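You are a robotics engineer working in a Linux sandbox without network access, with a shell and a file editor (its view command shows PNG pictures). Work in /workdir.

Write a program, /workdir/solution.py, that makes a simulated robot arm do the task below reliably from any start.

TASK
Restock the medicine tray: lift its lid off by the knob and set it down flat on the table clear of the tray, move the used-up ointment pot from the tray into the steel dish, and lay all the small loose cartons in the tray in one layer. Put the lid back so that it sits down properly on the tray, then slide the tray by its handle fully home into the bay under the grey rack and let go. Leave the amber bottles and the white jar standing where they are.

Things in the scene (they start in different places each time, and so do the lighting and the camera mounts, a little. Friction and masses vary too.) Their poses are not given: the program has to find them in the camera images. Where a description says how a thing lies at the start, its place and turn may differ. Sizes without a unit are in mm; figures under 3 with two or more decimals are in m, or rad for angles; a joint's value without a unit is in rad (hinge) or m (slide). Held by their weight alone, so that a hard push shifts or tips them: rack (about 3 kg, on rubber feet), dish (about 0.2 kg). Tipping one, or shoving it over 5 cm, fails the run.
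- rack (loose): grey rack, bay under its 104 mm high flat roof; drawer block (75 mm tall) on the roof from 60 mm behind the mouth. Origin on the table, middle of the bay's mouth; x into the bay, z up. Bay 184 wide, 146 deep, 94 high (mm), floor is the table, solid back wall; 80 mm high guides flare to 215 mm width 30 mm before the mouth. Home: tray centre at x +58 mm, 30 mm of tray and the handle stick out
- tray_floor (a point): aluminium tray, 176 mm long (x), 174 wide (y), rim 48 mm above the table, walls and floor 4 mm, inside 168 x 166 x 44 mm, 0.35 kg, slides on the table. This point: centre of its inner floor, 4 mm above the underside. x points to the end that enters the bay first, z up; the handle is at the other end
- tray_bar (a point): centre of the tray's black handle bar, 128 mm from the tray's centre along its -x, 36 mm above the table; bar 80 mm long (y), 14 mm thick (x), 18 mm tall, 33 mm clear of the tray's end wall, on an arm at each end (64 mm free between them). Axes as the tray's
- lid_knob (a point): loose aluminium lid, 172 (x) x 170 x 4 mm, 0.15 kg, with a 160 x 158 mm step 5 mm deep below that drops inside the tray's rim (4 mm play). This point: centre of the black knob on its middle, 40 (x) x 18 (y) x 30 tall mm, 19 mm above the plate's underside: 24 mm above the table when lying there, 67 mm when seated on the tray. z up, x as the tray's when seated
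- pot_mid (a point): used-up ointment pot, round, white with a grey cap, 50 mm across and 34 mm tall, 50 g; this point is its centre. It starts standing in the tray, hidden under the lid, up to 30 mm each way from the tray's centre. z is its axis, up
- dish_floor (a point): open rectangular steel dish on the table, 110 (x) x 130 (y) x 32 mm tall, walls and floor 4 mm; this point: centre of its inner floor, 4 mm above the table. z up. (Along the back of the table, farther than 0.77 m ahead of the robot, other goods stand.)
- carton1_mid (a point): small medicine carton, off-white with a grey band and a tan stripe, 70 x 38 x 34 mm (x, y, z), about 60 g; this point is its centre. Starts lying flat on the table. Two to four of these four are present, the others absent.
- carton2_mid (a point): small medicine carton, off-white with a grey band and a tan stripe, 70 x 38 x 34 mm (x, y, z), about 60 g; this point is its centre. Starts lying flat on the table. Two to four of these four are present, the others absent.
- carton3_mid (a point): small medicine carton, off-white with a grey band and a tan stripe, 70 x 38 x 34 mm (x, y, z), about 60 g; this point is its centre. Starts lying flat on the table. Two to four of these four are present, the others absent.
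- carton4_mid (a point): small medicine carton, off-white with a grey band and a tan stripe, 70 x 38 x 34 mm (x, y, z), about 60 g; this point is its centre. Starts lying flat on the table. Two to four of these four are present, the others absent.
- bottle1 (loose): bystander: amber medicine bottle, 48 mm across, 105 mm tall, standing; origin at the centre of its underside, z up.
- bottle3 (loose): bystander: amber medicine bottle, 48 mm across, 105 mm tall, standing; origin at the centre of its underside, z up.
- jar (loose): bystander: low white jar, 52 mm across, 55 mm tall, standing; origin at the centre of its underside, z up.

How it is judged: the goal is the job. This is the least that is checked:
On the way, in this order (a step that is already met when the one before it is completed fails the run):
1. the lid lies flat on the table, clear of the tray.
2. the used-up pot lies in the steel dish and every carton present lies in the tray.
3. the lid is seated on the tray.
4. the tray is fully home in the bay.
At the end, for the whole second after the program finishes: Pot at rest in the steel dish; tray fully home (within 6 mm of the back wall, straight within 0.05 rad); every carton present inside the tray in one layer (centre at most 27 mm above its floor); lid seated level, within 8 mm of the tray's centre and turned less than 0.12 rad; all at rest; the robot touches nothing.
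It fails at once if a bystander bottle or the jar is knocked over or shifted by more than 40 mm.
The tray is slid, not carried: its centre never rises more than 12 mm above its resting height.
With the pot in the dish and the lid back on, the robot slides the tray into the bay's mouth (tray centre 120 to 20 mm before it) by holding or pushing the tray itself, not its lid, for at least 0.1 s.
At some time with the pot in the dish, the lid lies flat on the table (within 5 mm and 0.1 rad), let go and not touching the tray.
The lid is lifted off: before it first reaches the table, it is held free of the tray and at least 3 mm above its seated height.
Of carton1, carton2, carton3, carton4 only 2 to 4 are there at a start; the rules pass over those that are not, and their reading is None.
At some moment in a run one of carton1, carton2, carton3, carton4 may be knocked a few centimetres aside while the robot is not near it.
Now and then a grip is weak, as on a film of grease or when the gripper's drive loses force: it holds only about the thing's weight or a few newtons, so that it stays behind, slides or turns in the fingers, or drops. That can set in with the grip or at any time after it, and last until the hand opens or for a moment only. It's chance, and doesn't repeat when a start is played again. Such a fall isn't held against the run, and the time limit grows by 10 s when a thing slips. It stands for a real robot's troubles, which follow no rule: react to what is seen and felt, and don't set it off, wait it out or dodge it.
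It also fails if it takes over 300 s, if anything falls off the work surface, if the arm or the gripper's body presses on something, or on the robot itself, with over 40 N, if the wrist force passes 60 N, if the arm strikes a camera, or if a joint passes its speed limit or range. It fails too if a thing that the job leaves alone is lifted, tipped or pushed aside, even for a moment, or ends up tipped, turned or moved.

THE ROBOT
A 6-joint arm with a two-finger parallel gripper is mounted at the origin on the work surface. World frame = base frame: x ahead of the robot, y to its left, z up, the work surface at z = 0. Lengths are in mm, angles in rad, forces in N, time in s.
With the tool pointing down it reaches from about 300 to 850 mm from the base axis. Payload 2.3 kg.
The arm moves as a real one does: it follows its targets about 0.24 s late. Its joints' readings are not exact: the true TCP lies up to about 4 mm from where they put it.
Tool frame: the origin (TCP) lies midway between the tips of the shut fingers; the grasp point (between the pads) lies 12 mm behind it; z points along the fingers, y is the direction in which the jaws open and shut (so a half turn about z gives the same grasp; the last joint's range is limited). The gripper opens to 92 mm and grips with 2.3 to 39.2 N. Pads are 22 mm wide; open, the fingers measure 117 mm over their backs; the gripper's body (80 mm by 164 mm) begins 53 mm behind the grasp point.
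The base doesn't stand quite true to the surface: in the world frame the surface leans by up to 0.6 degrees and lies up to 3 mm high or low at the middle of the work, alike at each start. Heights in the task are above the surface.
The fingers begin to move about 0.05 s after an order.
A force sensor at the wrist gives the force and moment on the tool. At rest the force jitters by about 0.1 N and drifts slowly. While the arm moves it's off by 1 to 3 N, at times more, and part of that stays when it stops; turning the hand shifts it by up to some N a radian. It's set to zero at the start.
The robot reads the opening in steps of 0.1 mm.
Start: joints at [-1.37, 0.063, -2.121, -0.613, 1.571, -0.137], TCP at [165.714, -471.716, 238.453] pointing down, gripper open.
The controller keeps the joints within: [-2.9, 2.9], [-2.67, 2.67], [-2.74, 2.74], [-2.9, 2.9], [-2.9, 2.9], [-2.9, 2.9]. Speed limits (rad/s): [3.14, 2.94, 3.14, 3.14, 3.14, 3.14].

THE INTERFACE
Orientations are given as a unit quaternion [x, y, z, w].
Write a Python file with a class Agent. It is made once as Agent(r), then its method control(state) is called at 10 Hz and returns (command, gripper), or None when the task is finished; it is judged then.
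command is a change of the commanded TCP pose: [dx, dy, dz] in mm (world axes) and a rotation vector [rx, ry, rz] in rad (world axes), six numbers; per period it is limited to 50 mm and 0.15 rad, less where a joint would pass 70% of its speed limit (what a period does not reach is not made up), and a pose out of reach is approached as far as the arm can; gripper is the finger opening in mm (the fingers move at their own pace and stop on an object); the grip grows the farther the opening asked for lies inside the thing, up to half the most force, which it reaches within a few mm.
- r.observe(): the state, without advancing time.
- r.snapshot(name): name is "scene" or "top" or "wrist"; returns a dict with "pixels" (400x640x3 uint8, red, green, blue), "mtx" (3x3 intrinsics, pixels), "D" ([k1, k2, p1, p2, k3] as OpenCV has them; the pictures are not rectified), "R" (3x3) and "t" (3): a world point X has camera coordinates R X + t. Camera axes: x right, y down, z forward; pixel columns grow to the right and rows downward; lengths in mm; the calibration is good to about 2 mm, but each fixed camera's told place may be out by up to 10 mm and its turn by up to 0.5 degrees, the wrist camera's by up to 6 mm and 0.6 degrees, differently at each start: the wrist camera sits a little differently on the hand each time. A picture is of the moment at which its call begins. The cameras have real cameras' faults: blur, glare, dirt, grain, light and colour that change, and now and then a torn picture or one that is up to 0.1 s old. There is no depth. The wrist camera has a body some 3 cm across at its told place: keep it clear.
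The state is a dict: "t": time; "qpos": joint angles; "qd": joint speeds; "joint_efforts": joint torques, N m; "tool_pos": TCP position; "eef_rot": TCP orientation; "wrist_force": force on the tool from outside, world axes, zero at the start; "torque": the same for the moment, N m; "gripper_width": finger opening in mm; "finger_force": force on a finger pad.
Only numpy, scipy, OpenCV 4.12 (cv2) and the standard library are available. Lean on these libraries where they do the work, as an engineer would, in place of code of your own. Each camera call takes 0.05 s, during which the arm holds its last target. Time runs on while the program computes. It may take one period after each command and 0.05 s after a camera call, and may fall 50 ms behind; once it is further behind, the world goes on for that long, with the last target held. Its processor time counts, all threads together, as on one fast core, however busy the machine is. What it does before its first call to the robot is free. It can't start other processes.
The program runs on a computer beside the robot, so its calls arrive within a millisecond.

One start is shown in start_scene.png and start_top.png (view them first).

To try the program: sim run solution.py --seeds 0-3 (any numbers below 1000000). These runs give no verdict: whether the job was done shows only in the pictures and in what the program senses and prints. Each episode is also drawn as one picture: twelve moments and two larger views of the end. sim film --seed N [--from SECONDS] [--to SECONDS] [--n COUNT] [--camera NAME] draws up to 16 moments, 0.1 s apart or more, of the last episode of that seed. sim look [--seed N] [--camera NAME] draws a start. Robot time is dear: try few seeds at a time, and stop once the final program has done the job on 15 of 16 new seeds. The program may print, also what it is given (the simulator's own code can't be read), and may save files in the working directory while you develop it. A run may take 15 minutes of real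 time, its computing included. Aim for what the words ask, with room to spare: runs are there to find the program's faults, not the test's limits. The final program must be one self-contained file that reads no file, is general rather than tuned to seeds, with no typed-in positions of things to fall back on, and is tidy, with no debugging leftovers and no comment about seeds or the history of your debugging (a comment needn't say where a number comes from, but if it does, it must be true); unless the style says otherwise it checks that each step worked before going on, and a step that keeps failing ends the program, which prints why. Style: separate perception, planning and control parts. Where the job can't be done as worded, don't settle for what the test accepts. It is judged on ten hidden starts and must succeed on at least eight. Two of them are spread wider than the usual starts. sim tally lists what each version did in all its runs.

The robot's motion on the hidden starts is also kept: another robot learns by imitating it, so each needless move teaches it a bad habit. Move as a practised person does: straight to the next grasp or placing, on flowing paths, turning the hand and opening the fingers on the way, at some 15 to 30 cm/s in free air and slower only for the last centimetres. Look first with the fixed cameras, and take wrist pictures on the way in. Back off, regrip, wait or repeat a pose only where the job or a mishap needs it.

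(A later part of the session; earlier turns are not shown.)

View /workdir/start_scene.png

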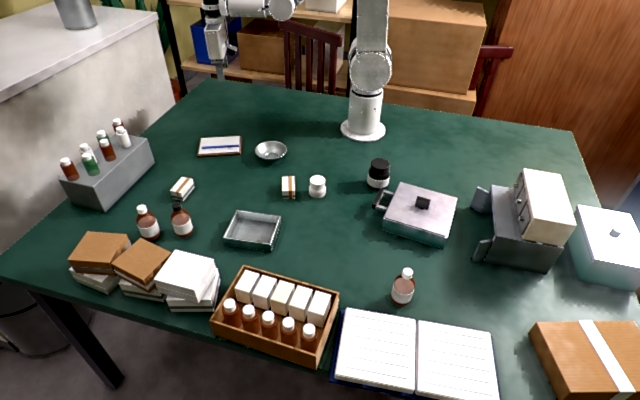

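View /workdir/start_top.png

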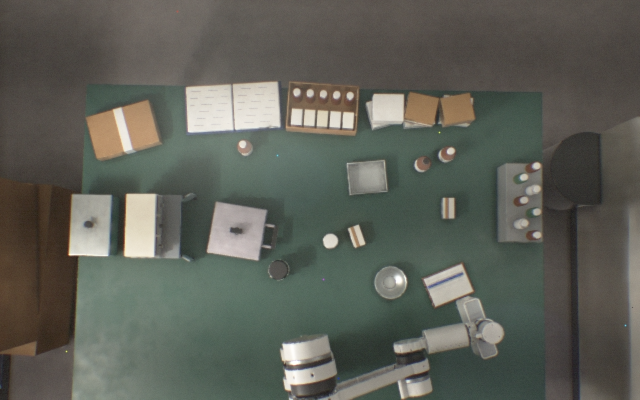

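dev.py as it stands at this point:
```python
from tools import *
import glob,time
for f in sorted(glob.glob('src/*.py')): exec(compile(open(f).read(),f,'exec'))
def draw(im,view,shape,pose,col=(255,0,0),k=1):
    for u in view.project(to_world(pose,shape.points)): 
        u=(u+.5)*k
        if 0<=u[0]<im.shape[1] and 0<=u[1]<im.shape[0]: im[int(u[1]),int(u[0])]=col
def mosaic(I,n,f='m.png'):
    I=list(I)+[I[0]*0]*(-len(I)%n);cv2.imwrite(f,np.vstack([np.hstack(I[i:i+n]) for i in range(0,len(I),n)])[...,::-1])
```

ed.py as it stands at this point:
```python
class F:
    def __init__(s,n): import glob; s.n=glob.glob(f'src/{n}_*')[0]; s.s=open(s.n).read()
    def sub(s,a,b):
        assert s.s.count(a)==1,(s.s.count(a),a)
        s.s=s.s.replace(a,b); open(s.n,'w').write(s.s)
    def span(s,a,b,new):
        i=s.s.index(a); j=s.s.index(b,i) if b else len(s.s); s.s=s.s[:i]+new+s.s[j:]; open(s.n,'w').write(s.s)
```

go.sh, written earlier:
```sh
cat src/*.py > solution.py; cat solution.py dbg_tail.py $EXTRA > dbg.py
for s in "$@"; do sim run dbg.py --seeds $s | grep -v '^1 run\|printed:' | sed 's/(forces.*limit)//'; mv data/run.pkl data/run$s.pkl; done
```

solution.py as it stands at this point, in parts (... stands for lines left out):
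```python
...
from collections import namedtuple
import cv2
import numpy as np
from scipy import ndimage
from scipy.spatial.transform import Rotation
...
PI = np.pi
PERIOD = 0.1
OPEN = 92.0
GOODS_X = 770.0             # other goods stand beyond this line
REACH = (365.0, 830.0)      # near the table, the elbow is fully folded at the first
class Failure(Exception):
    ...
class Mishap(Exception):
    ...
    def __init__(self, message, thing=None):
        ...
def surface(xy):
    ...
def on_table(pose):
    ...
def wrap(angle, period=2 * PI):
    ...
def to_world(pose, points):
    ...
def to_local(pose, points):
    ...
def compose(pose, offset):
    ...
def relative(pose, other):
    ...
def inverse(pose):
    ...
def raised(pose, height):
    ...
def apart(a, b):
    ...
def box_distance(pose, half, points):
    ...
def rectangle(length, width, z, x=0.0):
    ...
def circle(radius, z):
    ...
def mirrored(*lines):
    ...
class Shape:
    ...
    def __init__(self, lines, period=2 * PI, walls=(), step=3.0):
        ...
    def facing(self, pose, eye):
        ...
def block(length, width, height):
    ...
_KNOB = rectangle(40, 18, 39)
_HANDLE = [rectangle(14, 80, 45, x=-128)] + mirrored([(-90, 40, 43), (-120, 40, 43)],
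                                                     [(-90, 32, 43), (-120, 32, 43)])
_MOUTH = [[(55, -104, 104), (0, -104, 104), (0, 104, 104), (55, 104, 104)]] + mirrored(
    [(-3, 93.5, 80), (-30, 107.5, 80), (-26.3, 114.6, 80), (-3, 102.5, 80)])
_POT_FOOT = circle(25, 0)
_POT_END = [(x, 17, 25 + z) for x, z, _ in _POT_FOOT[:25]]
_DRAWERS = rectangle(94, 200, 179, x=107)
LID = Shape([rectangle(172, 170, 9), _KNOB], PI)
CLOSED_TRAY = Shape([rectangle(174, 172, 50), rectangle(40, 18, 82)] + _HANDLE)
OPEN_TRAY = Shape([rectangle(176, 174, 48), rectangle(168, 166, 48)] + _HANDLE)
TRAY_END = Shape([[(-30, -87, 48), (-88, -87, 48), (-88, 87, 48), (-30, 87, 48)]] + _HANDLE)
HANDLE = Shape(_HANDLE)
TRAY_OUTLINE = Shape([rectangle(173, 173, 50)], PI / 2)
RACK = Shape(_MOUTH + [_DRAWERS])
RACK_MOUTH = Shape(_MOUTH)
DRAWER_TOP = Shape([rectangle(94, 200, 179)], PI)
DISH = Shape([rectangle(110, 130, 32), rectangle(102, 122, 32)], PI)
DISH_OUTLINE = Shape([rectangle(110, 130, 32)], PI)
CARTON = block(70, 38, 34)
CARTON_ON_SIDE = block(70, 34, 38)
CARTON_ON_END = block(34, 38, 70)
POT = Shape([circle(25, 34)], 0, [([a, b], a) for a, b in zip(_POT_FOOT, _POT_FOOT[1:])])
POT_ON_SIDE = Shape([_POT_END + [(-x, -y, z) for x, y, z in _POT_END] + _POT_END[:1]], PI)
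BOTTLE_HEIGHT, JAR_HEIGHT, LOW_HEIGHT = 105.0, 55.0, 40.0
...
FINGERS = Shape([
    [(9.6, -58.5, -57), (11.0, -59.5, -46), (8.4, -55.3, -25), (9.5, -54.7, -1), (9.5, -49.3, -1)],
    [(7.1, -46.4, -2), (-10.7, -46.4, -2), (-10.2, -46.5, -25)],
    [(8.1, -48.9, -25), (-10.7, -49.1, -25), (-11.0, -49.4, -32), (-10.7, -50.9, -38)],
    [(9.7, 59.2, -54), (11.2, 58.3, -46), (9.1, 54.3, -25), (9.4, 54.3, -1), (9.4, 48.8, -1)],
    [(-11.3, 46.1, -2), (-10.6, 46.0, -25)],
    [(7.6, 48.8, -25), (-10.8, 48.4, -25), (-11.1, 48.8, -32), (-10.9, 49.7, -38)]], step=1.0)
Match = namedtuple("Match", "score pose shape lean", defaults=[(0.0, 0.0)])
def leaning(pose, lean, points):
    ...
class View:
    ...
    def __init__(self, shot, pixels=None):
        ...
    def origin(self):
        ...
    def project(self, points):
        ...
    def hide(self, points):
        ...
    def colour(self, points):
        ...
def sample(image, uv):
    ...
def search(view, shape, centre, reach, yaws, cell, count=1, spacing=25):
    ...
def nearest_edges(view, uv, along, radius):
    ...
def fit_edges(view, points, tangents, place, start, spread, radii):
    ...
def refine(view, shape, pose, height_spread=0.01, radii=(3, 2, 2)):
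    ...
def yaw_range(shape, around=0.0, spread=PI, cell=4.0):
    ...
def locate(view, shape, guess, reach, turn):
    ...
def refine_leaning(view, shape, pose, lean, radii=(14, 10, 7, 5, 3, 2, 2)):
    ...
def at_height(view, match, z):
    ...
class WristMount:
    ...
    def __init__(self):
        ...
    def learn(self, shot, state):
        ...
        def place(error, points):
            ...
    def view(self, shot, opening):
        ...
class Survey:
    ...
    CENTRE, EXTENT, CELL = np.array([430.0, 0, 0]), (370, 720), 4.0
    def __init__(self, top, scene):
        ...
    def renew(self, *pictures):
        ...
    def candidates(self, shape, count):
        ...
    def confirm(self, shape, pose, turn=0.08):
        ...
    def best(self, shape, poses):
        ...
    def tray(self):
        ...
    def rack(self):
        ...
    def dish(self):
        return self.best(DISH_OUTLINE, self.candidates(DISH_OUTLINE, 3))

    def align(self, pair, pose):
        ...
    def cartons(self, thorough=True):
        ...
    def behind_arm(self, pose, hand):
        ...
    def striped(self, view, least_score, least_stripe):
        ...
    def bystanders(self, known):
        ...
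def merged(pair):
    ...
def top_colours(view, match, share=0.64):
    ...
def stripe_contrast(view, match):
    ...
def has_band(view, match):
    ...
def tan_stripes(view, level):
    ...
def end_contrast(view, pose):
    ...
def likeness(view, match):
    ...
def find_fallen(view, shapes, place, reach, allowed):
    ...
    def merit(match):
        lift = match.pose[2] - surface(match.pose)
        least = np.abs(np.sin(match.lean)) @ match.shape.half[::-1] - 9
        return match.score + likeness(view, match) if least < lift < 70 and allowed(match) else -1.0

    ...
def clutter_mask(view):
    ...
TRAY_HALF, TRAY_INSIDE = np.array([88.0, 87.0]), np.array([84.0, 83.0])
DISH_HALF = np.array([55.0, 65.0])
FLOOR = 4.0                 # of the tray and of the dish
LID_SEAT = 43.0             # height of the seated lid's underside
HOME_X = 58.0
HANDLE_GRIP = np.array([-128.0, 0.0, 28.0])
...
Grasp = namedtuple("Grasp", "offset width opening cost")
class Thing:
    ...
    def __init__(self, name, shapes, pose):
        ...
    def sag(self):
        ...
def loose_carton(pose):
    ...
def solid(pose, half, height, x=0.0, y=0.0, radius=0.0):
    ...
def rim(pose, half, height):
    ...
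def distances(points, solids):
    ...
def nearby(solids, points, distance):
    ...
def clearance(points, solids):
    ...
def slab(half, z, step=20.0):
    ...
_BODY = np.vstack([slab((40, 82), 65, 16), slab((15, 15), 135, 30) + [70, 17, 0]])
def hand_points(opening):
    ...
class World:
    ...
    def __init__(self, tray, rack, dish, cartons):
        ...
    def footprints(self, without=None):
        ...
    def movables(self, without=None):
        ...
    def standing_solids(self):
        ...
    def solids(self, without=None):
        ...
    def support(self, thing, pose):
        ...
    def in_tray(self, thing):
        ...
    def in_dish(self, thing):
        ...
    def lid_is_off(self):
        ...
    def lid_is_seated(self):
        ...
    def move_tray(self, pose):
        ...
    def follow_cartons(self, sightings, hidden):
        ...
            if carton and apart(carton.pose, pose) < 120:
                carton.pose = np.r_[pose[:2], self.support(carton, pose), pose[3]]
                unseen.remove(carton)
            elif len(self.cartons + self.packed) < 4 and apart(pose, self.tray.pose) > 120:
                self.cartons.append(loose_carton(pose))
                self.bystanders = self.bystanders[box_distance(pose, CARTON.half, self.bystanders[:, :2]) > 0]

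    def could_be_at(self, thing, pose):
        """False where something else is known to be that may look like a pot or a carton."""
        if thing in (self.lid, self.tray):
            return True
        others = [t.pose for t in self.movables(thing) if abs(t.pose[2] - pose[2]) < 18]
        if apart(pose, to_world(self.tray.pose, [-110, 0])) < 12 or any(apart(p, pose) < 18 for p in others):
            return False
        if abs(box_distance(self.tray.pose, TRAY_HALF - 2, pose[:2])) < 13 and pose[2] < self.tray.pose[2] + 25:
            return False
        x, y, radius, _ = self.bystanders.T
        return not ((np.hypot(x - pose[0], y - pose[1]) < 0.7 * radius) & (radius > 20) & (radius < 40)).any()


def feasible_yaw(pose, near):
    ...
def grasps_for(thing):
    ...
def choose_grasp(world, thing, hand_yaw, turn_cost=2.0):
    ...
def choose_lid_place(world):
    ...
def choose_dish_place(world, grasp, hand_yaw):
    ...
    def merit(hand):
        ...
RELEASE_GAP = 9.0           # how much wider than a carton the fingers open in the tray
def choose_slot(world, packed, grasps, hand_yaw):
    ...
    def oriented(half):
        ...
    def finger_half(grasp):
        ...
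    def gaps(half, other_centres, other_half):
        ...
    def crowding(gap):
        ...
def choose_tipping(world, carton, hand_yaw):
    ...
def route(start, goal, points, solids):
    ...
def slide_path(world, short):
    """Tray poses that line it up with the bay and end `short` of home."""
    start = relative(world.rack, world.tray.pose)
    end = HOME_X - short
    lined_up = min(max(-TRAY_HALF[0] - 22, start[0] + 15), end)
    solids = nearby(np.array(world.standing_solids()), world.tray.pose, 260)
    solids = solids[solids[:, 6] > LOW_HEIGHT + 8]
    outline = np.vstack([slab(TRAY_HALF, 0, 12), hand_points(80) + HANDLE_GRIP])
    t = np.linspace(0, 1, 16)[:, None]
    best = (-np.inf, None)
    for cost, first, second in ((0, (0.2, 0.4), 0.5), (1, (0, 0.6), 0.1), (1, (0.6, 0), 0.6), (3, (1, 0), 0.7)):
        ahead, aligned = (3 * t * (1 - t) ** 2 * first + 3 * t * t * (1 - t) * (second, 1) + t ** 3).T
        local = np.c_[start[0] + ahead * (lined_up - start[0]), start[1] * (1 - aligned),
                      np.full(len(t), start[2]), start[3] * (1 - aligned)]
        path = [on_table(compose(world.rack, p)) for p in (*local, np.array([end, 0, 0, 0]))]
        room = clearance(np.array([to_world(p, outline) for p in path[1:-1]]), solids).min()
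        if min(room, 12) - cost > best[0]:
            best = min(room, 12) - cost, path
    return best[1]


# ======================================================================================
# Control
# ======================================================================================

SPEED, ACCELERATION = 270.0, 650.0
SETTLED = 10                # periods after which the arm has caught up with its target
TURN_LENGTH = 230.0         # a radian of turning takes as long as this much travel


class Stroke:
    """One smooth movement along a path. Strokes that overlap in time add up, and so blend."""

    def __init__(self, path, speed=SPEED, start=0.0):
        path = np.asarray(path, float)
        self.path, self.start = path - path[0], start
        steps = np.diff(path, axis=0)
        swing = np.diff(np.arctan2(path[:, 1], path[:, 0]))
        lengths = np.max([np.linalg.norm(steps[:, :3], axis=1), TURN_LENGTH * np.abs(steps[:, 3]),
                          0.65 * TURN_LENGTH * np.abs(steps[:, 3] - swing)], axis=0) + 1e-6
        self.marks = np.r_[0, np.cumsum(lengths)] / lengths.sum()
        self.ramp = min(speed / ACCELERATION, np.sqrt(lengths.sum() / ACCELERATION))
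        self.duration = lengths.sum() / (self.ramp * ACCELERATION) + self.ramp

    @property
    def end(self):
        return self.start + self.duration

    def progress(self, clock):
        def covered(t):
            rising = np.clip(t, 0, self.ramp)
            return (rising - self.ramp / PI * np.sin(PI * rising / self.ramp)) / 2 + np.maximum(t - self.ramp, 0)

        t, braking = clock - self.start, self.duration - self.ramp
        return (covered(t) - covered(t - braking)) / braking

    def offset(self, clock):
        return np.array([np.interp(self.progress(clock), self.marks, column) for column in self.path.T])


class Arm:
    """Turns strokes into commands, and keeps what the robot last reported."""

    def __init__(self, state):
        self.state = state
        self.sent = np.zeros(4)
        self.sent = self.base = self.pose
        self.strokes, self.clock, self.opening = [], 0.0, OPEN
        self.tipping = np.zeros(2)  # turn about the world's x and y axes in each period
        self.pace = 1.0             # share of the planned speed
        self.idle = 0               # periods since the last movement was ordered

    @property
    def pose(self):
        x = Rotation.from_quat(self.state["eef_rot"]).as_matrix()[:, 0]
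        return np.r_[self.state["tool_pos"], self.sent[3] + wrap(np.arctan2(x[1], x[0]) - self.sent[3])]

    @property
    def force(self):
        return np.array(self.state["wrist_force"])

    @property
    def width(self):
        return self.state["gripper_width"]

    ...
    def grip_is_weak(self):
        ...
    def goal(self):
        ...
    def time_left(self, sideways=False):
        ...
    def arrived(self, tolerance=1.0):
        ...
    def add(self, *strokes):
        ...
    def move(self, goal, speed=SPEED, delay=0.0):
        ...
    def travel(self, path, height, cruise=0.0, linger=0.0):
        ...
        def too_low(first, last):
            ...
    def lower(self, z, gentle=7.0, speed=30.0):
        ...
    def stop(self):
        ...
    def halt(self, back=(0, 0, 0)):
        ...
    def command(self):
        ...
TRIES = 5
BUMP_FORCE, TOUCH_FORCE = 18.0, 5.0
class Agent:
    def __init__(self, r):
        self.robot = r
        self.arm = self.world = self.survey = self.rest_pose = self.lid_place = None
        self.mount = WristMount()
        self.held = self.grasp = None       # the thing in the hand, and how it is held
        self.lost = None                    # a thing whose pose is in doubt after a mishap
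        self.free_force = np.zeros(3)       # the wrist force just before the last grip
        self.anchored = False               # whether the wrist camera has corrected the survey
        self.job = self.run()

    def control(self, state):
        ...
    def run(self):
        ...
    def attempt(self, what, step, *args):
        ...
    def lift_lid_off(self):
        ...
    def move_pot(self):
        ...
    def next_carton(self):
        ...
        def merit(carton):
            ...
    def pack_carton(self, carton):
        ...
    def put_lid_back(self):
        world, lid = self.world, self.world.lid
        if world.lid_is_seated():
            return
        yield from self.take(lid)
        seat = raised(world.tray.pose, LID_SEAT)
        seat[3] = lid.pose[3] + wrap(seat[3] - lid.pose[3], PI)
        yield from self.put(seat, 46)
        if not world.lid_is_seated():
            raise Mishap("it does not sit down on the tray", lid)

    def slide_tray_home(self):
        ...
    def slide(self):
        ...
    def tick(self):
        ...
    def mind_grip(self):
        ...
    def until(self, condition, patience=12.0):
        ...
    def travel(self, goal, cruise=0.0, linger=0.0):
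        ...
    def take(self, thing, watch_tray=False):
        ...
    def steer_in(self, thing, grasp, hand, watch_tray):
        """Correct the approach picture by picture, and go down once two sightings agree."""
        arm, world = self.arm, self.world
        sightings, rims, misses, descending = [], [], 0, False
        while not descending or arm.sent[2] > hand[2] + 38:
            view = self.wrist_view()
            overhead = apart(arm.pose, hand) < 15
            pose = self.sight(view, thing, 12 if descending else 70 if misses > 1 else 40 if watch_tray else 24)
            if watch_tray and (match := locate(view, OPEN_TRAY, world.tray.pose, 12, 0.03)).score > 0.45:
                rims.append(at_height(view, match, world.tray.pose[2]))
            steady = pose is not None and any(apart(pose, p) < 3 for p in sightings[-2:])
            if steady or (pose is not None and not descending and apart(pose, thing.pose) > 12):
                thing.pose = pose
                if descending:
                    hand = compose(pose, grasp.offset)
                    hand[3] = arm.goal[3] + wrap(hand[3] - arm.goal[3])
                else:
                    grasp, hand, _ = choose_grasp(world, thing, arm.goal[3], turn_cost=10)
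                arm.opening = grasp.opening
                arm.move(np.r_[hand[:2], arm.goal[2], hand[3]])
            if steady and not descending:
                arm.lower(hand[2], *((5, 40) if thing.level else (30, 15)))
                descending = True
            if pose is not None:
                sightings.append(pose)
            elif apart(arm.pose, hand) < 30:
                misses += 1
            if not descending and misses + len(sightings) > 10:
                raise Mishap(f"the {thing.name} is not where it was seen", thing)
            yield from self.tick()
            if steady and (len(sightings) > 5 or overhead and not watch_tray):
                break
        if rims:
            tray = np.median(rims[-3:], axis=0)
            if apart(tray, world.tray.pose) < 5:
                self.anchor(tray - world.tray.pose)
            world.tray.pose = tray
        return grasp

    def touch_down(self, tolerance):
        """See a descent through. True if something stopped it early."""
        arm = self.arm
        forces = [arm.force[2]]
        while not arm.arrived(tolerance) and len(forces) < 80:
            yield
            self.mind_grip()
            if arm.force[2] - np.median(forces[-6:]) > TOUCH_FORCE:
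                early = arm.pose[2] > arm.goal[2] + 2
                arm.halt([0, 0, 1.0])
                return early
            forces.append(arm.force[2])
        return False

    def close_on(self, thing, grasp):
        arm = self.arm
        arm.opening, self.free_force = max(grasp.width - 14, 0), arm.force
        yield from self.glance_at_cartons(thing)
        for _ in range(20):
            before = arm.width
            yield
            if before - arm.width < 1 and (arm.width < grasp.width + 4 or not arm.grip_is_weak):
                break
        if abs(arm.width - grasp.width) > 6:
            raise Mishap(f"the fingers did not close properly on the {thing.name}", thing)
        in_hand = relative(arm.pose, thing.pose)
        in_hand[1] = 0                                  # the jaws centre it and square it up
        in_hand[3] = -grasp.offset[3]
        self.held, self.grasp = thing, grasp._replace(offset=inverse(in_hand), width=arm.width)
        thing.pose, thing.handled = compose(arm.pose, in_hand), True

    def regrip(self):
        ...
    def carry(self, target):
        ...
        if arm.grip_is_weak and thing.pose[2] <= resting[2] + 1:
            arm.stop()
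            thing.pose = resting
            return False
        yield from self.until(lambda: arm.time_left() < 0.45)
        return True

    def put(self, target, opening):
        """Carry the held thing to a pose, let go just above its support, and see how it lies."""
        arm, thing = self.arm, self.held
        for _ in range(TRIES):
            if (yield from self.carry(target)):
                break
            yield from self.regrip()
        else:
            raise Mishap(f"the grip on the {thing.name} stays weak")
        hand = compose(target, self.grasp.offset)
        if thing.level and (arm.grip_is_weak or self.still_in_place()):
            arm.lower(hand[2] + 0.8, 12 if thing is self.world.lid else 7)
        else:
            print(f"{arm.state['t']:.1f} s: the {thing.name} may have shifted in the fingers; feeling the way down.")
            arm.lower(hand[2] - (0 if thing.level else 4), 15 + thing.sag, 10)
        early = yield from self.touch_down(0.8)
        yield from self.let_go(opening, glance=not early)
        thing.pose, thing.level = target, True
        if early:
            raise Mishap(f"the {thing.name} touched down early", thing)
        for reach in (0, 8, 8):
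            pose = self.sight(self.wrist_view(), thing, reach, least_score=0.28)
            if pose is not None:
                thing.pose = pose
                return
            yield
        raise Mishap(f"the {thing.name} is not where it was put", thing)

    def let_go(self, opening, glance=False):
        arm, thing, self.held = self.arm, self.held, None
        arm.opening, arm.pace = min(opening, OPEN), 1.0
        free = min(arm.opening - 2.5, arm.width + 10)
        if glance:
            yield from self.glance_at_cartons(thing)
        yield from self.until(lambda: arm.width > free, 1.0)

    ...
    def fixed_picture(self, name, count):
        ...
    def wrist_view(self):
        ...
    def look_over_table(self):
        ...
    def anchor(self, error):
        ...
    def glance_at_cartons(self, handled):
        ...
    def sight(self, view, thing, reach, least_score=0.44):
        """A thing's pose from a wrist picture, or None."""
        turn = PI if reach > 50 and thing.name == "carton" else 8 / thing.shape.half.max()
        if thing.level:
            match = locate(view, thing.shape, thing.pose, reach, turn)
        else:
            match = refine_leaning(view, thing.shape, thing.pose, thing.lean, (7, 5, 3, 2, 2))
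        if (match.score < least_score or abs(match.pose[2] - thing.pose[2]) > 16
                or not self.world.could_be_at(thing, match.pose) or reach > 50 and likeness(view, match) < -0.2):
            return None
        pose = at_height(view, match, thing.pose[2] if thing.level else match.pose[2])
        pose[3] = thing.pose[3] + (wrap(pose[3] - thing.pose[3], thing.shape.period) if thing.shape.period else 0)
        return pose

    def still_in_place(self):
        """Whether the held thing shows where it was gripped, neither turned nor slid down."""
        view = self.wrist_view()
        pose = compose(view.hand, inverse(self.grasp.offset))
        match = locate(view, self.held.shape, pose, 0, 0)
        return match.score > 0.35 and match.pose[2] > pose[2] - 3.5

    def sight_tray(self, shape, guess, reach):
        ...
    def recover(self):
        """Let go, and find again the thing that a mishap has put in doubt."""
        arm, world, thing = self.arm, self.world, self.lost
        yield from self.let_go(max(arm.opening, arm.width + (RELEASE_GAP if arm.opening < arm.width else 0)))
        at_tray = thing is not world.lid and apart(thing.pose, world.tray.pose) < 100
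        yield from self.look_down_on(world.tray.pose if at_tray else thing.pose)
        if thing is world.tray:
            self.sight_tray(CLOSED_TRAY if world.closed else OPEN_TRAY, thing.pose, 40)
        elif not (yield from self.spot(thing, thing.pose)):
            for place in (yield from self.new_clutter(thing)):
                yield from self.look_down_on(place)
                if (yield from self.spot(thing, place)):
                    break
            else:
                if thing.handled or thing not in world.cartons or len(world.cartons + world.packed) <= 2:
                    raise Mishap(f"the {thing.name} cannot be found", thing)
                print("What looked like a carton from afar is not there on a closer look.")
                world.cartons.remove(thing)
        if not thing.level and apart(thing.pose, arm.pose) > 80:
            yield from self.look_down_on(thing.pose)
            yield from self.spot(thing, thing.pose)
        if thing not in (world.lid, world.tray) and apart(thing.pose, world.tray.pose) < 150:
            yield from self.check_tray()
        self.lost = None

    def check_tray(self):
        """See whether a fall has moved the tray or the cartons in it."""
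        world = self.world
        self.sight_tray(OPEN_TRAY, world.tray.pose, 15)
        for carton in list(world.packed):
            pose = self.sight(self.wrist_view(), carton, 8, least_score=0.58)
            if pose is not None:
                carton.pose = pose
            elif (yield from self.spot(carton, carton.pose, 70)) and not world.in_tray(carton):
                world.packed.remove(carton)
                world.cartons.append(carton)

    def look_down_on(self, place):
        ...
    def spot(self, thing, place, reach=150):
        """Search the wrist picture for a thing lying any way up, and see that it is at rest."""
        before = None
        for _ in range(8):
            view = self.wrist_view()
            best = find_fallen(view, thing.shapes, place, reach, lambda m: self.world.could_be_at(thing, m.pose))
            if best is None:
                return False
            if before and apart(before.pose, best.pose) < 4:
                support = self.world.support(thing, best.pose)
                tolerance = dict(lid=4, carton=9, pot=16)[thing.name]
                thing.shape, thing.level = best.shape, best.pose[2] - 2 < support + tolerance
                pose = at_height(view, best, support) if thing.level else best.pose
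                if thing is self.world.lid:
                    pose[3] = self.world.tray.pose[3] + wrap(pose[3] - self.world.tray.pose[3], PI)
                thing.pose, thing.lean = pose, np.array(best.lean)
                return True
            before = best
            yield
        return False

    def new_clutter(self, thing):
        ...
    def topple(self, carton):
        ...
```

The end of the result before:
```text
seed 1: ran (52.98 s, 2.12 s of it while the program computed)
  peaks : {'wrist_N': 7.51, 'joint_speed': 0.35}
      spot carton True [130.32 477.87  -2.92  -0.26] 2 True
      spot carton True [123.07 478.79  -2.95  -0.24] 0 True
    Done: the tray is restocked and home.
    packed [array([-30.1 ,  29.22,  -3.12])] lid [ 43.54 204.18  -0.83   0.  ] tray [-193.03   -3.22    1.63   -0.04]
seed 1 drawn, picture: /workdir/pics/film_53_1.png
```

```bash
cd /workdir; cat src/*.py > solution.py; awk 'length>120' solution.py; python3 - <<'E'
import re,collections
s=open('solution.py').read();c=collections.Counter(re.findall(r'\w+',s))
print('unused',[n for n in re.findall(r'(?:def|class) (\w+)',s)+re.findall(r'^([A-Z_]+) =',s,re.M) if c[n]<2])
E
md5sum solution.py; sim run solution.py --seeds 1000-1007 | sed 's/(forces.*limit)//' | grep -v printed
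cat > ends.py <<'E'
import cv2,numpy as np,glob,sys,os
I=[]
for s in sys.argv[1:]:
    im=cv2.imread(max(glob.glob(f'pics/film_*_{s}.png'),key=os.path.getmtime))[675:]
    im=np.hstack([cv2.resize(im[:,:600],(450,280)),im[70:350,620:1140]]);cv2.putText(im,s,(5,270),0,.8,(0,0,255),2);I.append(im)
cv2.imwrite('m.png',np.vstack([np.hstack(I[i:i+2]) for i in range(0,len(I),2)]))
E
python3 ends.py $(seq 1000 1007)
```

View /workdir/m.png

```text
unused ['DISH']
2d290a84372462965130723157dd3782  solution.py
seed 1000: ran (53.52 s, 0.67 s of it while the program computed)
  peaks : {'wrist_N': 12.34, 'joint_speed': 0.43}
    Done: the tray is restocked and home.
seed 1001: ran (79.83 s, 2.27 s of it while the program computed)
  peaks : {'wrist_N': 12.26, 'joint_speed': 0.46}
    29.5 s: the carton may have shifted in the fingers; feeling the way down.
    31.9 s, trying to pack a carton: the carton touched down early.
    37.9 s, trying to pack a carton: the fingers did not close properly on the carton.
    44.9 s, trying to pack a carton: the fingers did not close properly on the carton.
    69.6 s, trying to put the lid back: the lid touched down early.
    Done: the tray is restocked and home.
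seed 1002: ran (51.78 s, 0.82 s of it while the program computed)
  peaks : {'wrist_N': 12.98, 'joint_speed': 0.43}
    6.9 s, trying to lift the lid off: the lid slipped out of the fingers.
    Done: the tray is restocked and home.
seed 1003: ran (56.98 s, 1.08 s of it while the program computed)
  peaks : {'wrist_N': 12.01, 'joint_speed': 0.42}
    Done: the tray is restocked and home.
seed 1004: ran (46.13 s, 0.88 s of it while the program computed)
  peaks : {'wrist_N': 11.75, 'joint_speed': 0.41}
    Done: the tray is restocked and home.
seed 1005: ran (68.13 s, 0.72 s of it while the program computed)
  peaks : {'wrist_N': 14.3, 'joint_speed': 0.49}
    12.7 s: the grip on the pot is failing; gripping it again.
    Done: the tray is restocked and home.
seed 1006: ran (48.11 s, 0.56 s of it while the program computed)
  peaks : {'wrist_N': 8.12, 'joint_speed': 0.29}
    12.5 s: the grip on the pot is failing; gripping it again.
    15.1 s: the pot may have shifted in the fingers; feeling the way down.
    Done: the tray is restocked and home.
seed 1007: ran (56.78 s, 0.78 s of it while the program computed)
  peaks : {'wrist_N': 14.7, 'joint_speed': 0.43}
    14.3 s: the pot may have shifted in the fingers; feeling the way down.
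    Done: the tray is restocked and home.
seed 1000 drawn, picture: /workdir/pics/film_61_1000.png
seed 1001 drawn, picture: /workdir/pics/film_61_1001.png
seed 1002 drawn, picture: /workdir/pics/film_61_1002.png
seed 1003 drawn, picture: /workdir/pics/film_61_1003.png
seed 1004 drawn, picture: /workdir/pics/film_61_1004.png
seed 1005 drawn, picture: /workdir/pics/film_61_1005.png
seed 1006 drawn, picture: /workdir/pics/film_61_1006.png
seed 1007 drawn, picture: /workdir/pics/film_61_1007.png
8 run
```

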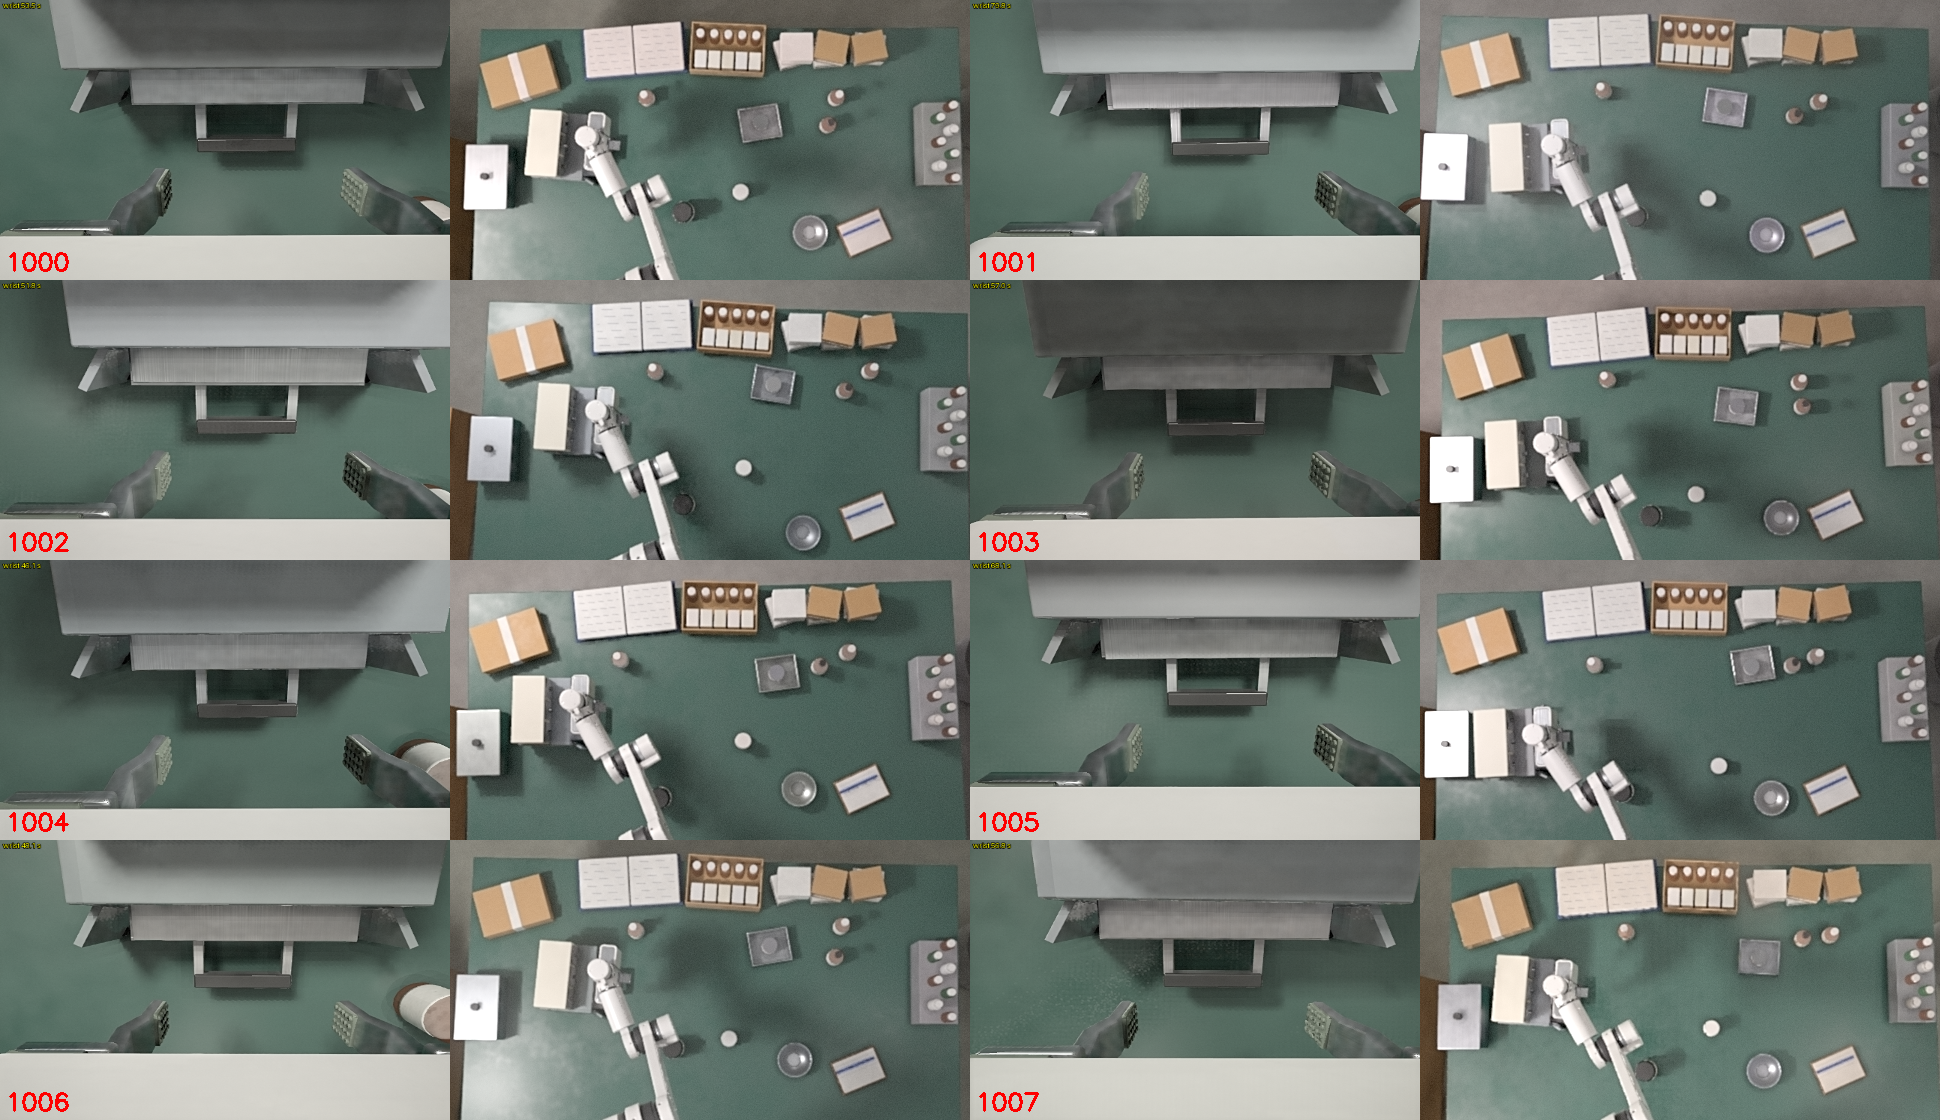

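```bash
cd /workdir; a=$(sim film --seed 1001 --from 26 --to 48 --n 16 --camera wrist | awk '{print $2}'); cp $a a.png; b=$(sim film --seed 1001 --from 63 --to 72 --n 16 --camera wrist| awk '{print $2}'); cp $b b.png; c=$(sim film --seed 1007 --from 12.4 --to 16 --n 4 --camera wrist| awk '{print $2}'); cp $c c.png; python3 -c "
import cv2,numpy as np
I=[cv2.imread(f+'.png') for f in 'abc'];print([i.shape for i in I]);w=1600
cv2.imwrite('m.png',np.vstack([cv2.resize(i,(w,i.shape[0]*w//i.shape[1])) for i in I]))"
```

View /workdir/m.png

```text
[(900, 1200, 3), (900, 1200, 3), (900, 1200, 3)]
```

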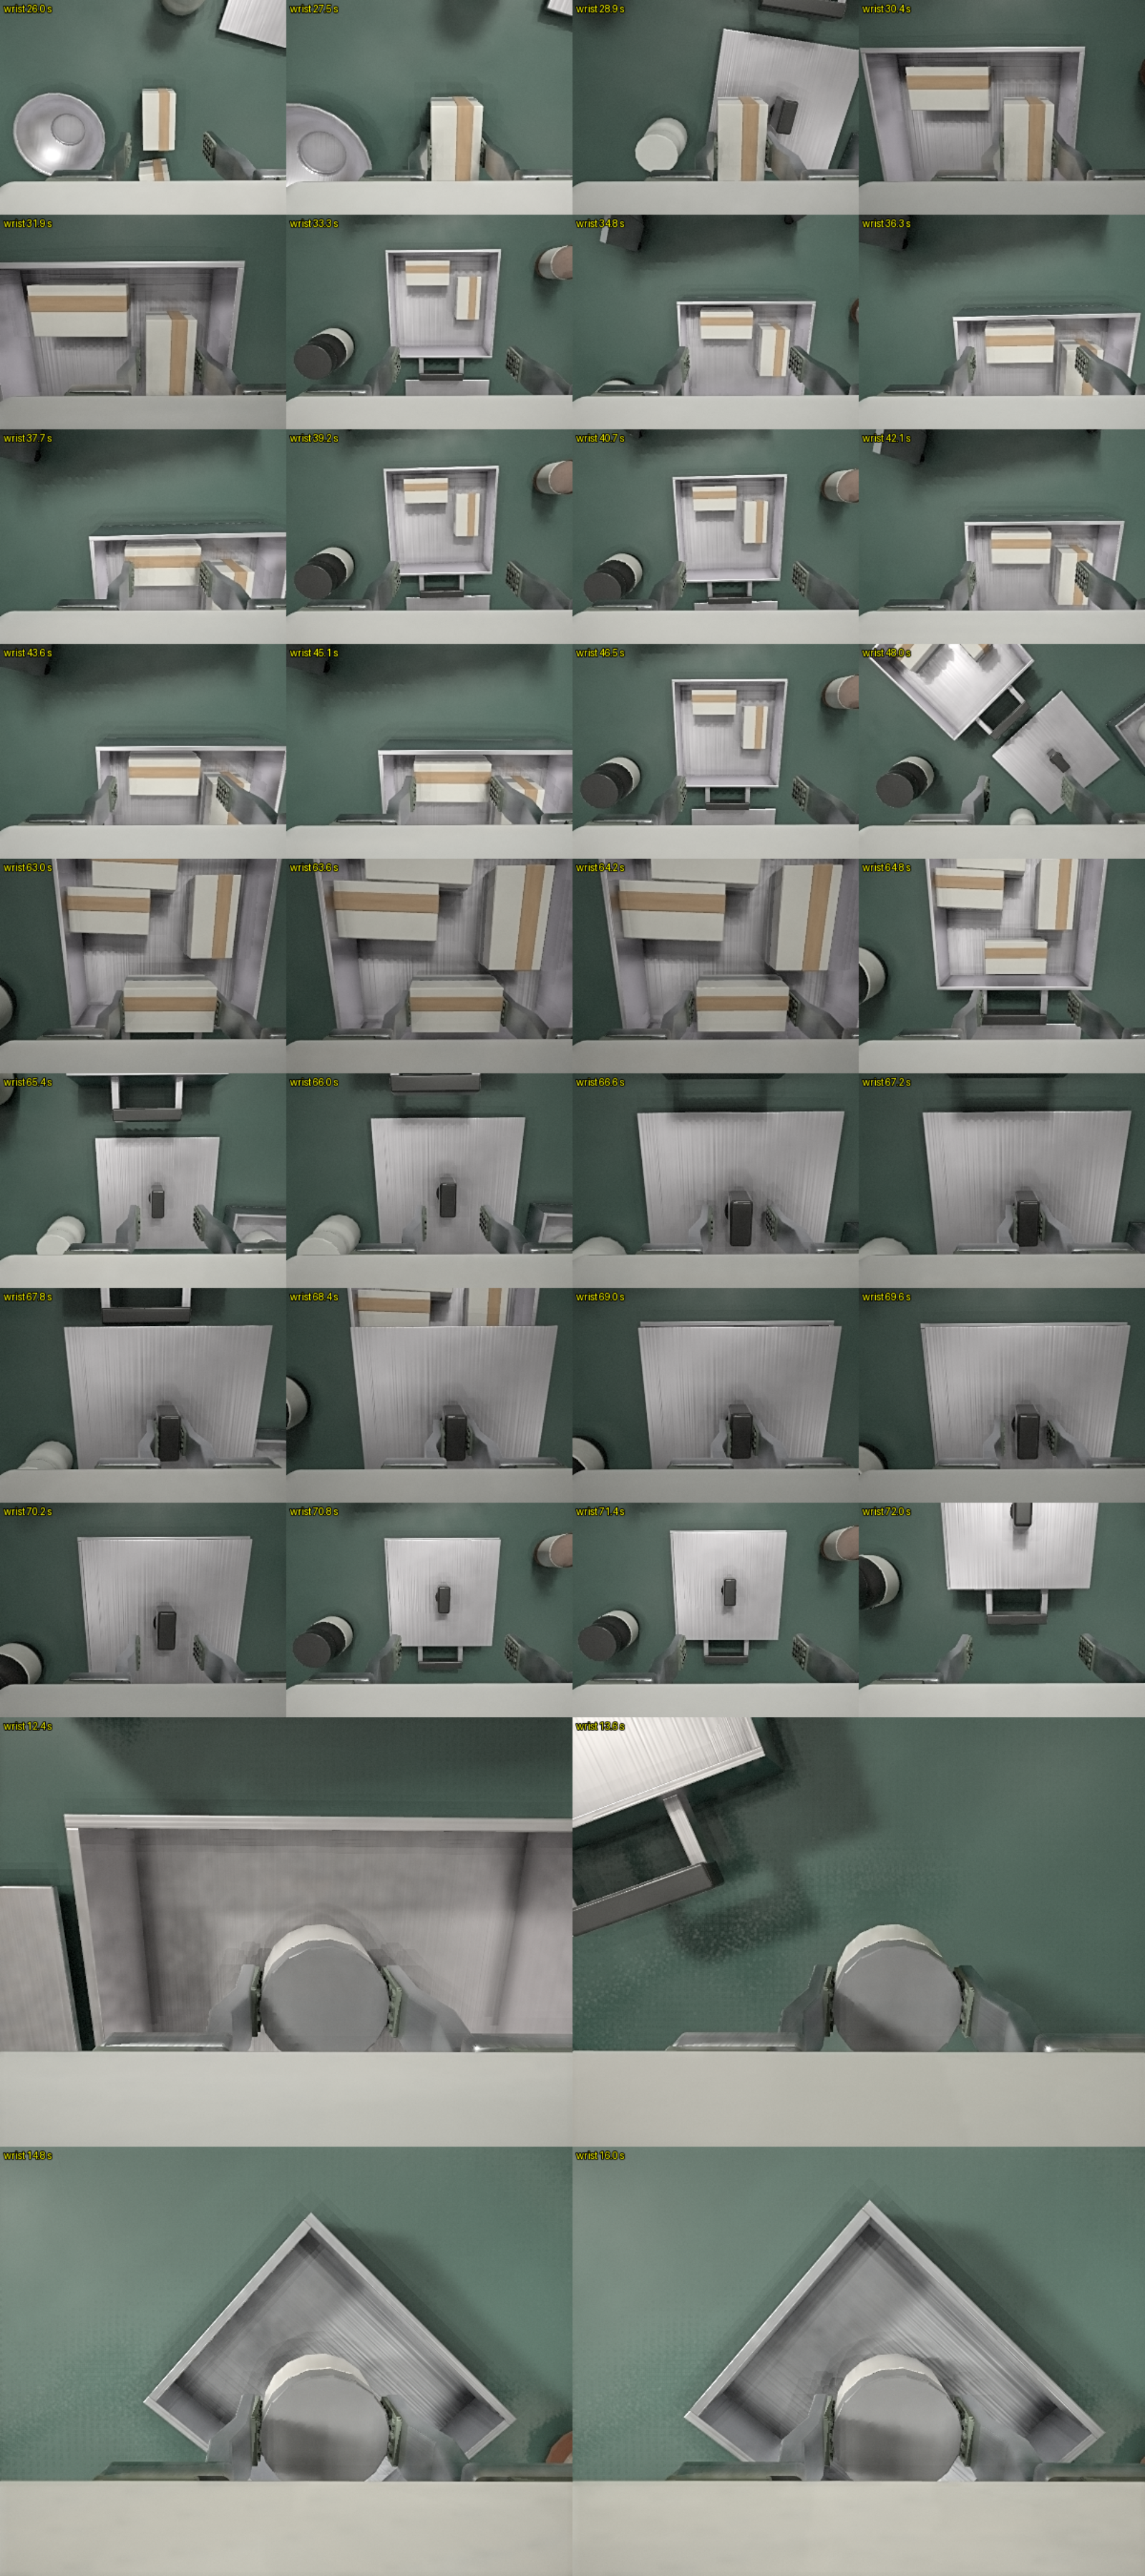

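```bash
cd /workdir; python3 - <<'E'
from dev import *
for s in (12,6,22):
    L=pickle.load(open(f'data/run{s}.pkl','rb'))['st']
    for a,b in zip(L,L[1:]):
        d=b[0]['wrist_force']-a[0]['wrist_force']
        if np.linalg.norm(d)>7: print(s,round(b[0]['t'],1),a[4],d.round(1),((b[0]['torque']-a[0]['torque'])*1000).round())
E
```

```text
12 12.5 pot [ 2.   0.6 -6.9] [  24. -500.  -13.]
12 43.6 None [-0.9 -0.9  7.8] [-224.  236.   10.]
12 48.6 None [-1.3  0.1  7. ] [148. 948. 147.]
12 52.6 None [  4.4   9.5 -11.8] [ 1544. -1996.    -9.]
6 13.2 pot [ 2.4  0.8 -8.4] [  88. -637.  -17.]
6 49.8 None [-2.3 -0.3  8.6] [   9. 1377.  165.]
6 53.4 tray [-2.8 -5.7  5.4] [-1009.   704.   -72.]
6 53.5 None [  3.5   9.1 -10.5] [ 1501. -1829.   -91.]
22 40.6 carton [-6.2 -4.3 30.9] [-461.   81.  -58.]
22 40.8 None [  5.4   1.5 -20.1] [ 269. -675.    9.]
22 40.9 None [  0.5  -0.2 -15. ] [-128.  396.   18.]
22 62.6 carton [ 2.  -0.5 -8.7] [-225. -591.  -33.]
22 80.5 lid [-1.9 -0.9  7.6] [-205.  370.   -4.]
22 80.5 None [ 2.5  0.1 -9.1] [ 348. -239.  -13.]
22 88.1 tray [-3.2 -4.8  5.3] [-824.  776.   41.]
22 88.2 None [  2.9   6.5 -10.3] [ 1193. -1280.   -54.]
```

```bash
cd /workdir; python3 - <<'E'
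from ed import F
f=F('b')
f.span('DISH = Shape','DISH_OUTLINE','')
f=F('c')
f.span('    def could_be_at','        if abs(box_distance(self.tray.pose, TRAY_HALF - 2','''    def could_be(self, thing, match, view):
        """False for a match with something else that is known and may look like a pot or a carton."""
        if thing in (self.lid, self.tray):
            return True
        pose = match.pose
        for other in self.movables(thing):
            alike = abs(other.pose[2] - pose[2]) < 18 or abs(wrap(other.pose[3] - pose[3], PI)) < 0.15
            if alike and apart(other.pose, at_height(view, match, other.pose[2])) < 18:
                return False
        if apart(pose, to_world(self.tray.pose, [-110, 0])) < 12:
            return False
''')
f=F('b')
f.sub('''        return match.score + likeness(view, match) if least < lift < 70 and allowed(match) else -1.0
''','''        if not (least < lift < 70 and allowed(match)):
            return -1.0
        return match.score + likeness(view, match) - 0.12 * (lift > least + 28 and match.shape is not LID)
''')
f=F('d')
f.sub('''    @property
    def width(''','''    @property
    def wrench(self):
        """Force, and moment about the TCP in N mm."""
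        moment = 1000 * np.array(self.state["torque"]) + np.cross([0, 0, SENSOR_HEIGHT], self.force)
        return np.r_[self.force, moment]

    @property
    def width(''')
f.sub('SETTLED = 10 ','SENSOR_HEIGHT = 170.0       # of the force sensor above the TCP, roughly\nSETTLED = 10 ')
f=F('e')
f.sub('could_be_at(thing, match.pose) or reach','could_be(thing, match, view) or reach')
f.sub('could_be_at(thing, m.pose)','could_be(thing, m, view)')
f.span('    def touch_down','    def close_on','''    def touch_down(self, tolerance):
        """See a descent through. If something stops it early, tell where: (x, y) from the TCP."""
        arm = self.arm
        history = [arm.wrench]
        while not arm.arrived(tolerance):
            yield
            self.mind_grip()
            load = arm.wrench - np.median(history[-6:], axis=0)
            if load[2] > TOUCH_FORCE:
                early = arm.pose[2] > arm.goal[2] + tolerance + 0.7
                arm.halt([0, 0, 1.5])
                return (-load[4] / load[2], load[3] / load[2]) if early else None
            history.append(arm.wrench)
        return None

''')
f.span('        if thing.level and (arm.grip_is_weak','        for reach in (0, 8, 8)','''        sure = thing.level and (arm.grip_is_weak or self.still_in_place() or self.still_in_place())
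        if sure:
            arm.lower(hand[2] + 0.8, *((11, 22) if thing is self.world.lid else (7, 30)))
        else:
            print(f"{arm.state['t']:.1f} s: the {thing.name} may have shifted in the fingers; feeling the way down.")
            arm.lower(hand[2] - (0 if thing.level else 4), 15 + thing.sag, 10)
        contact = yield from self.touch_down(0.8)
        if seating and sure:
            contact = yield from self.ease_in(contact, hand[2] + 0.8)
            target = np.r_[target[:2] + (arm.goal - hand)[:2], target[2:]]
        yield from self.let_go(opening, glance=not contact)
        thing.pose, thing.level = target, True
        if contact and (sure or seating):
            raise Mishap(f"the {thing.name} touched down early", thing)
''')
f.sub('least_score=0.28)','least_score=0.6 if contact else 0.28)')
f.sub('def put(self, target, opening):','def put(self, target, opening, seating=False):')
f.sub('    def let_go(','''    def ease_in(self, contact, z):
        """While the lid's step catches on the rim, move it away from that side and lower it again."""
        arm, world = self.arm, self.world
        for _ in range(4):
            if not contact or np.hypot(*contact) < 25 or arm.pose[2] > z + 8:
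                break
            print(f"{arm.state['t']:.1f} s: the lid has caught on the rim; easing it in.")
            shift = np.r_[contact, 0, 0] * -3.5 / np.hypot(*contact)
            world.move_tray(world.tray.pose + shift)
            arm.move(raised(arm.goal, 2))
            arm.move(arm.goal + shift, 30, 0.2)
            yield from self.until(arm.arrived)
            arm.lower(z, 12, 12)
            contact = yield from self.touch_down(0.8)
        return contact

    def let_go(''')
f.sub('''        if world.lid_is_seated():
            return
        yield from self.take(lid)
''','''        if self.tray_in_doubt and world.lid_is_off():
            self.travel(raised(world.tray.pose, 110))
            yield from self.until(lambda: self.arm.arrived(3))
            self.sight_tray(OPEN_TRAY, world.tray.pose, 15)
            self.tray_in_doubt = False
        yield from self.take(lid)
''')
f.sub('self.put(seat, 46)','self.put(seat, 46, seating=True)')
f.sub('''        self.sight_tray(OPEN_TRAY, world.tray.pose, 15)
        for carton''','''        self.sight_tray(OPEN_TRAY, world.tray.pose, 15)
        self.tray_in_doubt = bool(world.packed or world.in_dish(world.pot))
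        for carton''')
f.sub('''else OPEN_TRAY, thing.pose, 40)
''','''else OPEN_TRAY, thing.pose, 40)
            self.tray_in_doubt = True
''')
f.sub('bool(world.packed or world.in_dish(world.pot))','True')
f.sub('''            if apart(tray, world.tray.pose) < 5:
''','''            if apart(tray, world.tray.pose) < 5 and not self.tray_in_doubt:
''')
f.sub('            world.tray.pose = tray\n','            world.tray.pose, self.tray_in_doubt = tray, False\n')
f.sub('        self.anchored = False ','        self.tray_in_doubt = False          # its pose needs a closer look before the lid goes on\n        self.anchored = False ')
f.sub('match.pose[2] > pose[2] - 3.5','match.pose[2] > pose[2] - (5 if self.held is self.world.pot else 3.5)')
E
cat > f3.py <<'E'
_pl=_A.put_lid_back
def run(s):
    s.look_over_table()
    yield from s.attempt("lid", s.lift_lid_off)
    yield from s.attempt("pot", s.move_pot)
    true=s.world.tray.pose.copy()
    for e in ([0,6.5,0,0],[-7,-5,0,0]):
        s.world.tray.pose=compose(true,e)
        yield from s.attempt("back", s.put_lid_back); print('lid vs true',relative(true,s.world.lid.pose))
        yield from s.attempt("lid", s.lift_lid_off)
Agent.run=run
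E
EXTRA=f3.py sh go.sh 1001
(cat fault_tail.py; echo "DROPS=dict(carton=[None,2.3])")>f1.py; EXTRA=f1.py sh go.sh 1001
```

```text
seed 1001: ran (48.56 s, 2.01 s of it while the program computed)
  peaks : {'wrist_N': 9.42, 'joint_speed': 0.33}
    20.5 s: the lid has caught on the rim; easing it in.
    lid vs true [ 1.45  1.84 43.    0.  ]
    31.0 s, trying to back: the lid touched down early.
      spot lid True [523.27 200.65  43.45   1.49] 0 True
    36.3 s, trying to back: the lid touched down early.
      spot lid True [526.39 195.89  43.49   1.49] 0 True
    lid vs true [-4.77 -4.81 43.    0.01]
    Done: the tray is restocked and home.
    packed [] lid [-232.09   -8.92    1.95    0.  ] tray [-213.98  -14.49    1.75   -0.16]
seed 1001 drawn, picture: /workdir/pics/film_62_1001.png
seed 1001: ran (70.33 s, 2.12 s of it while the program computed)
  peaks : {'wrist_N': 12.6, 'joint_speed': 0.46}
    INJECT drop carton 29.0 [544.26 162.76  88.06   1.52]
    29.4 s, trying to pack a carton: the carton slipped out of the fingers.
      spot carton True [554.65 186.7    4.65   1.48] 0 True
      tight tray -3.9599127769470215 Grasp(offset=array([-128.,    0.,   28.,    0.]), width=80, opening=92.0, cost=0)
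    Done: the tray is restocked and home.
    packed [array([54.84, 23.87, -1.56]), array([ 15.2 , -41.92,   0.02]), array([-5.02, 28.81, -1.56]), array([-52.68,  -0.14,  -1.56])] lid [-1.32  0.08 43.    0.01] tray [55.32 -2.49 -0.48 -0.01]
seed 1001 drawn, picture: /workdir/pics/film_63_1001.png
```

```bash
cd /workdir; python3 - <<'E'
from ed import F
f=F('e')
f.sub('''        if self.tray_in_doubt and world.lid_is_off():
''','''        if box_distance(world.tray.pose, TRAY_HALF, lid.pose[:2]) < 0 or not lid.level:
            self.tray_in_doubt = True       # start afresh from the table, where the lid's height is known
            yield from self.lift_lid_off()
        if self.tray_in_doubt:
''')
E
cat > t8.py <<'E'
from dev import *
J=[];B=[]
for i in range(24):
    d=load(i);S=Survey(*[View(d[n][0],np.mean([c['pixels'] for c in d[n]],0)) for n in('top','scene')])
    p=S.tray();T=merged(p).pose;S.align(p,T);w=World(T,merged(S.rack()).pose,merged(S.dish()).pose,S.cartons())
    for x,y,r,h in S.bystanders(w.footprints()):
        if h==105 and 230<x<770 and -520<y<330:
            c=np.array([x,y,0]);v=S.views[0];a=v.colour(c+circle(15,45));t=np.median(v.colour(c+circle(60,0))[:,1])
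            (J if x<400 else B).append((r,np.percentile(a[:,0],80)/t))
for A in(J,B):print(len(A),np.sort(np.array(A)[:,0]).round(0),np.sort(np.array(A)[:,1]).round(2))
E
OMP_NUM_THREADS=1 python3 t8.py; sed -i 's/(\[0,6.5,0,0\],\[-7,-5,0,0\])/([-7,-5,0,0],)/' f3.py; EXTRA=f3.py sh go.sh 1001
```

```text
24 [29. 29. 29. 29. 29. 30. 30. 30. 30. 30. 30. 30. 30. 30. 30. 30. 30. 30. 30. 31. 31. 31. 31. 32.] [0.77 0.77 0.77 0.77 0.79 0.79 0.8  0.8  0.81 0.81 0.81 0.82 0.82 0.83 0.84 0.84 0.86 0.87 0.88 0.88 0.88 0.91 0.94 1.13]
70 [25. 25. 25. 25. 25. 25. 25. 25. 25. 25. 25. 26. 26. 26. 26. 26. 26. 26. 26. 26. 26. 26. 26. 26. 26. 26. 26. 26. 26. 26. 26. 26. 26. 26. 26. 26. 26. 26. 26.
 26. 26. 26. 26. 26. 26. 26. 26. 26. 26. 26. 26. 26. 26. 26. 26. 26. 27. 27. 27. 27. 27. 27. 27. 27. 27. 27. 27. 27. 27. 29.] [1.26 1.32 1.36 1.36 1.43 1.46 1.47 1.48 1.54 1.58 1.59 1.6  1.61 1.61 1.62 1.62 1.63 1.64 1.65 1.65 1.66 1.67 1.67 1.67 1.69 1.69 1.71 1.71 1.72 1.73 1.74
 1.75 1.77 1.8  1.82 1.86 1.89 1.9  1.92 1.95 1.97 1.99 2.   2.   2.   2.01 2.03 2.08 2.1  2.1  2.15 2.18 2.22 2.23 2.23 2.3  2.31 2.39 2.43 2.44 2.44 2.46
 2.48 2.53 2.56 2.57 2.63 2.65 2.67 2.71]
seed 1001: ran (45.77 s, 1.82 s of it while the program computed)
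  peaks : {'wrist_N': 8.38, 'joint_speed': 0.33}
    21.1 s, trying to back: the lid touched down early.
      spot lid True [527.02 195.99  43.49   1.49] 0 True
    lid vs true [-2.02 -0.43 43.01  0.  ]
    38.2 s, trying to lid: the lid slipped out of the fingers.
      spot lid True [523.41 199.24  43.46   1.5 ] 0 True
    Done: the tray is restocked and home.
    packed [] lid [-243.26  -13.77    1.94   -0.  ] tray [-200.68  -10.76    1.76   -0.16]
seed 1001 drawn, picture: /workdir/pics/film_64_1001.png
```

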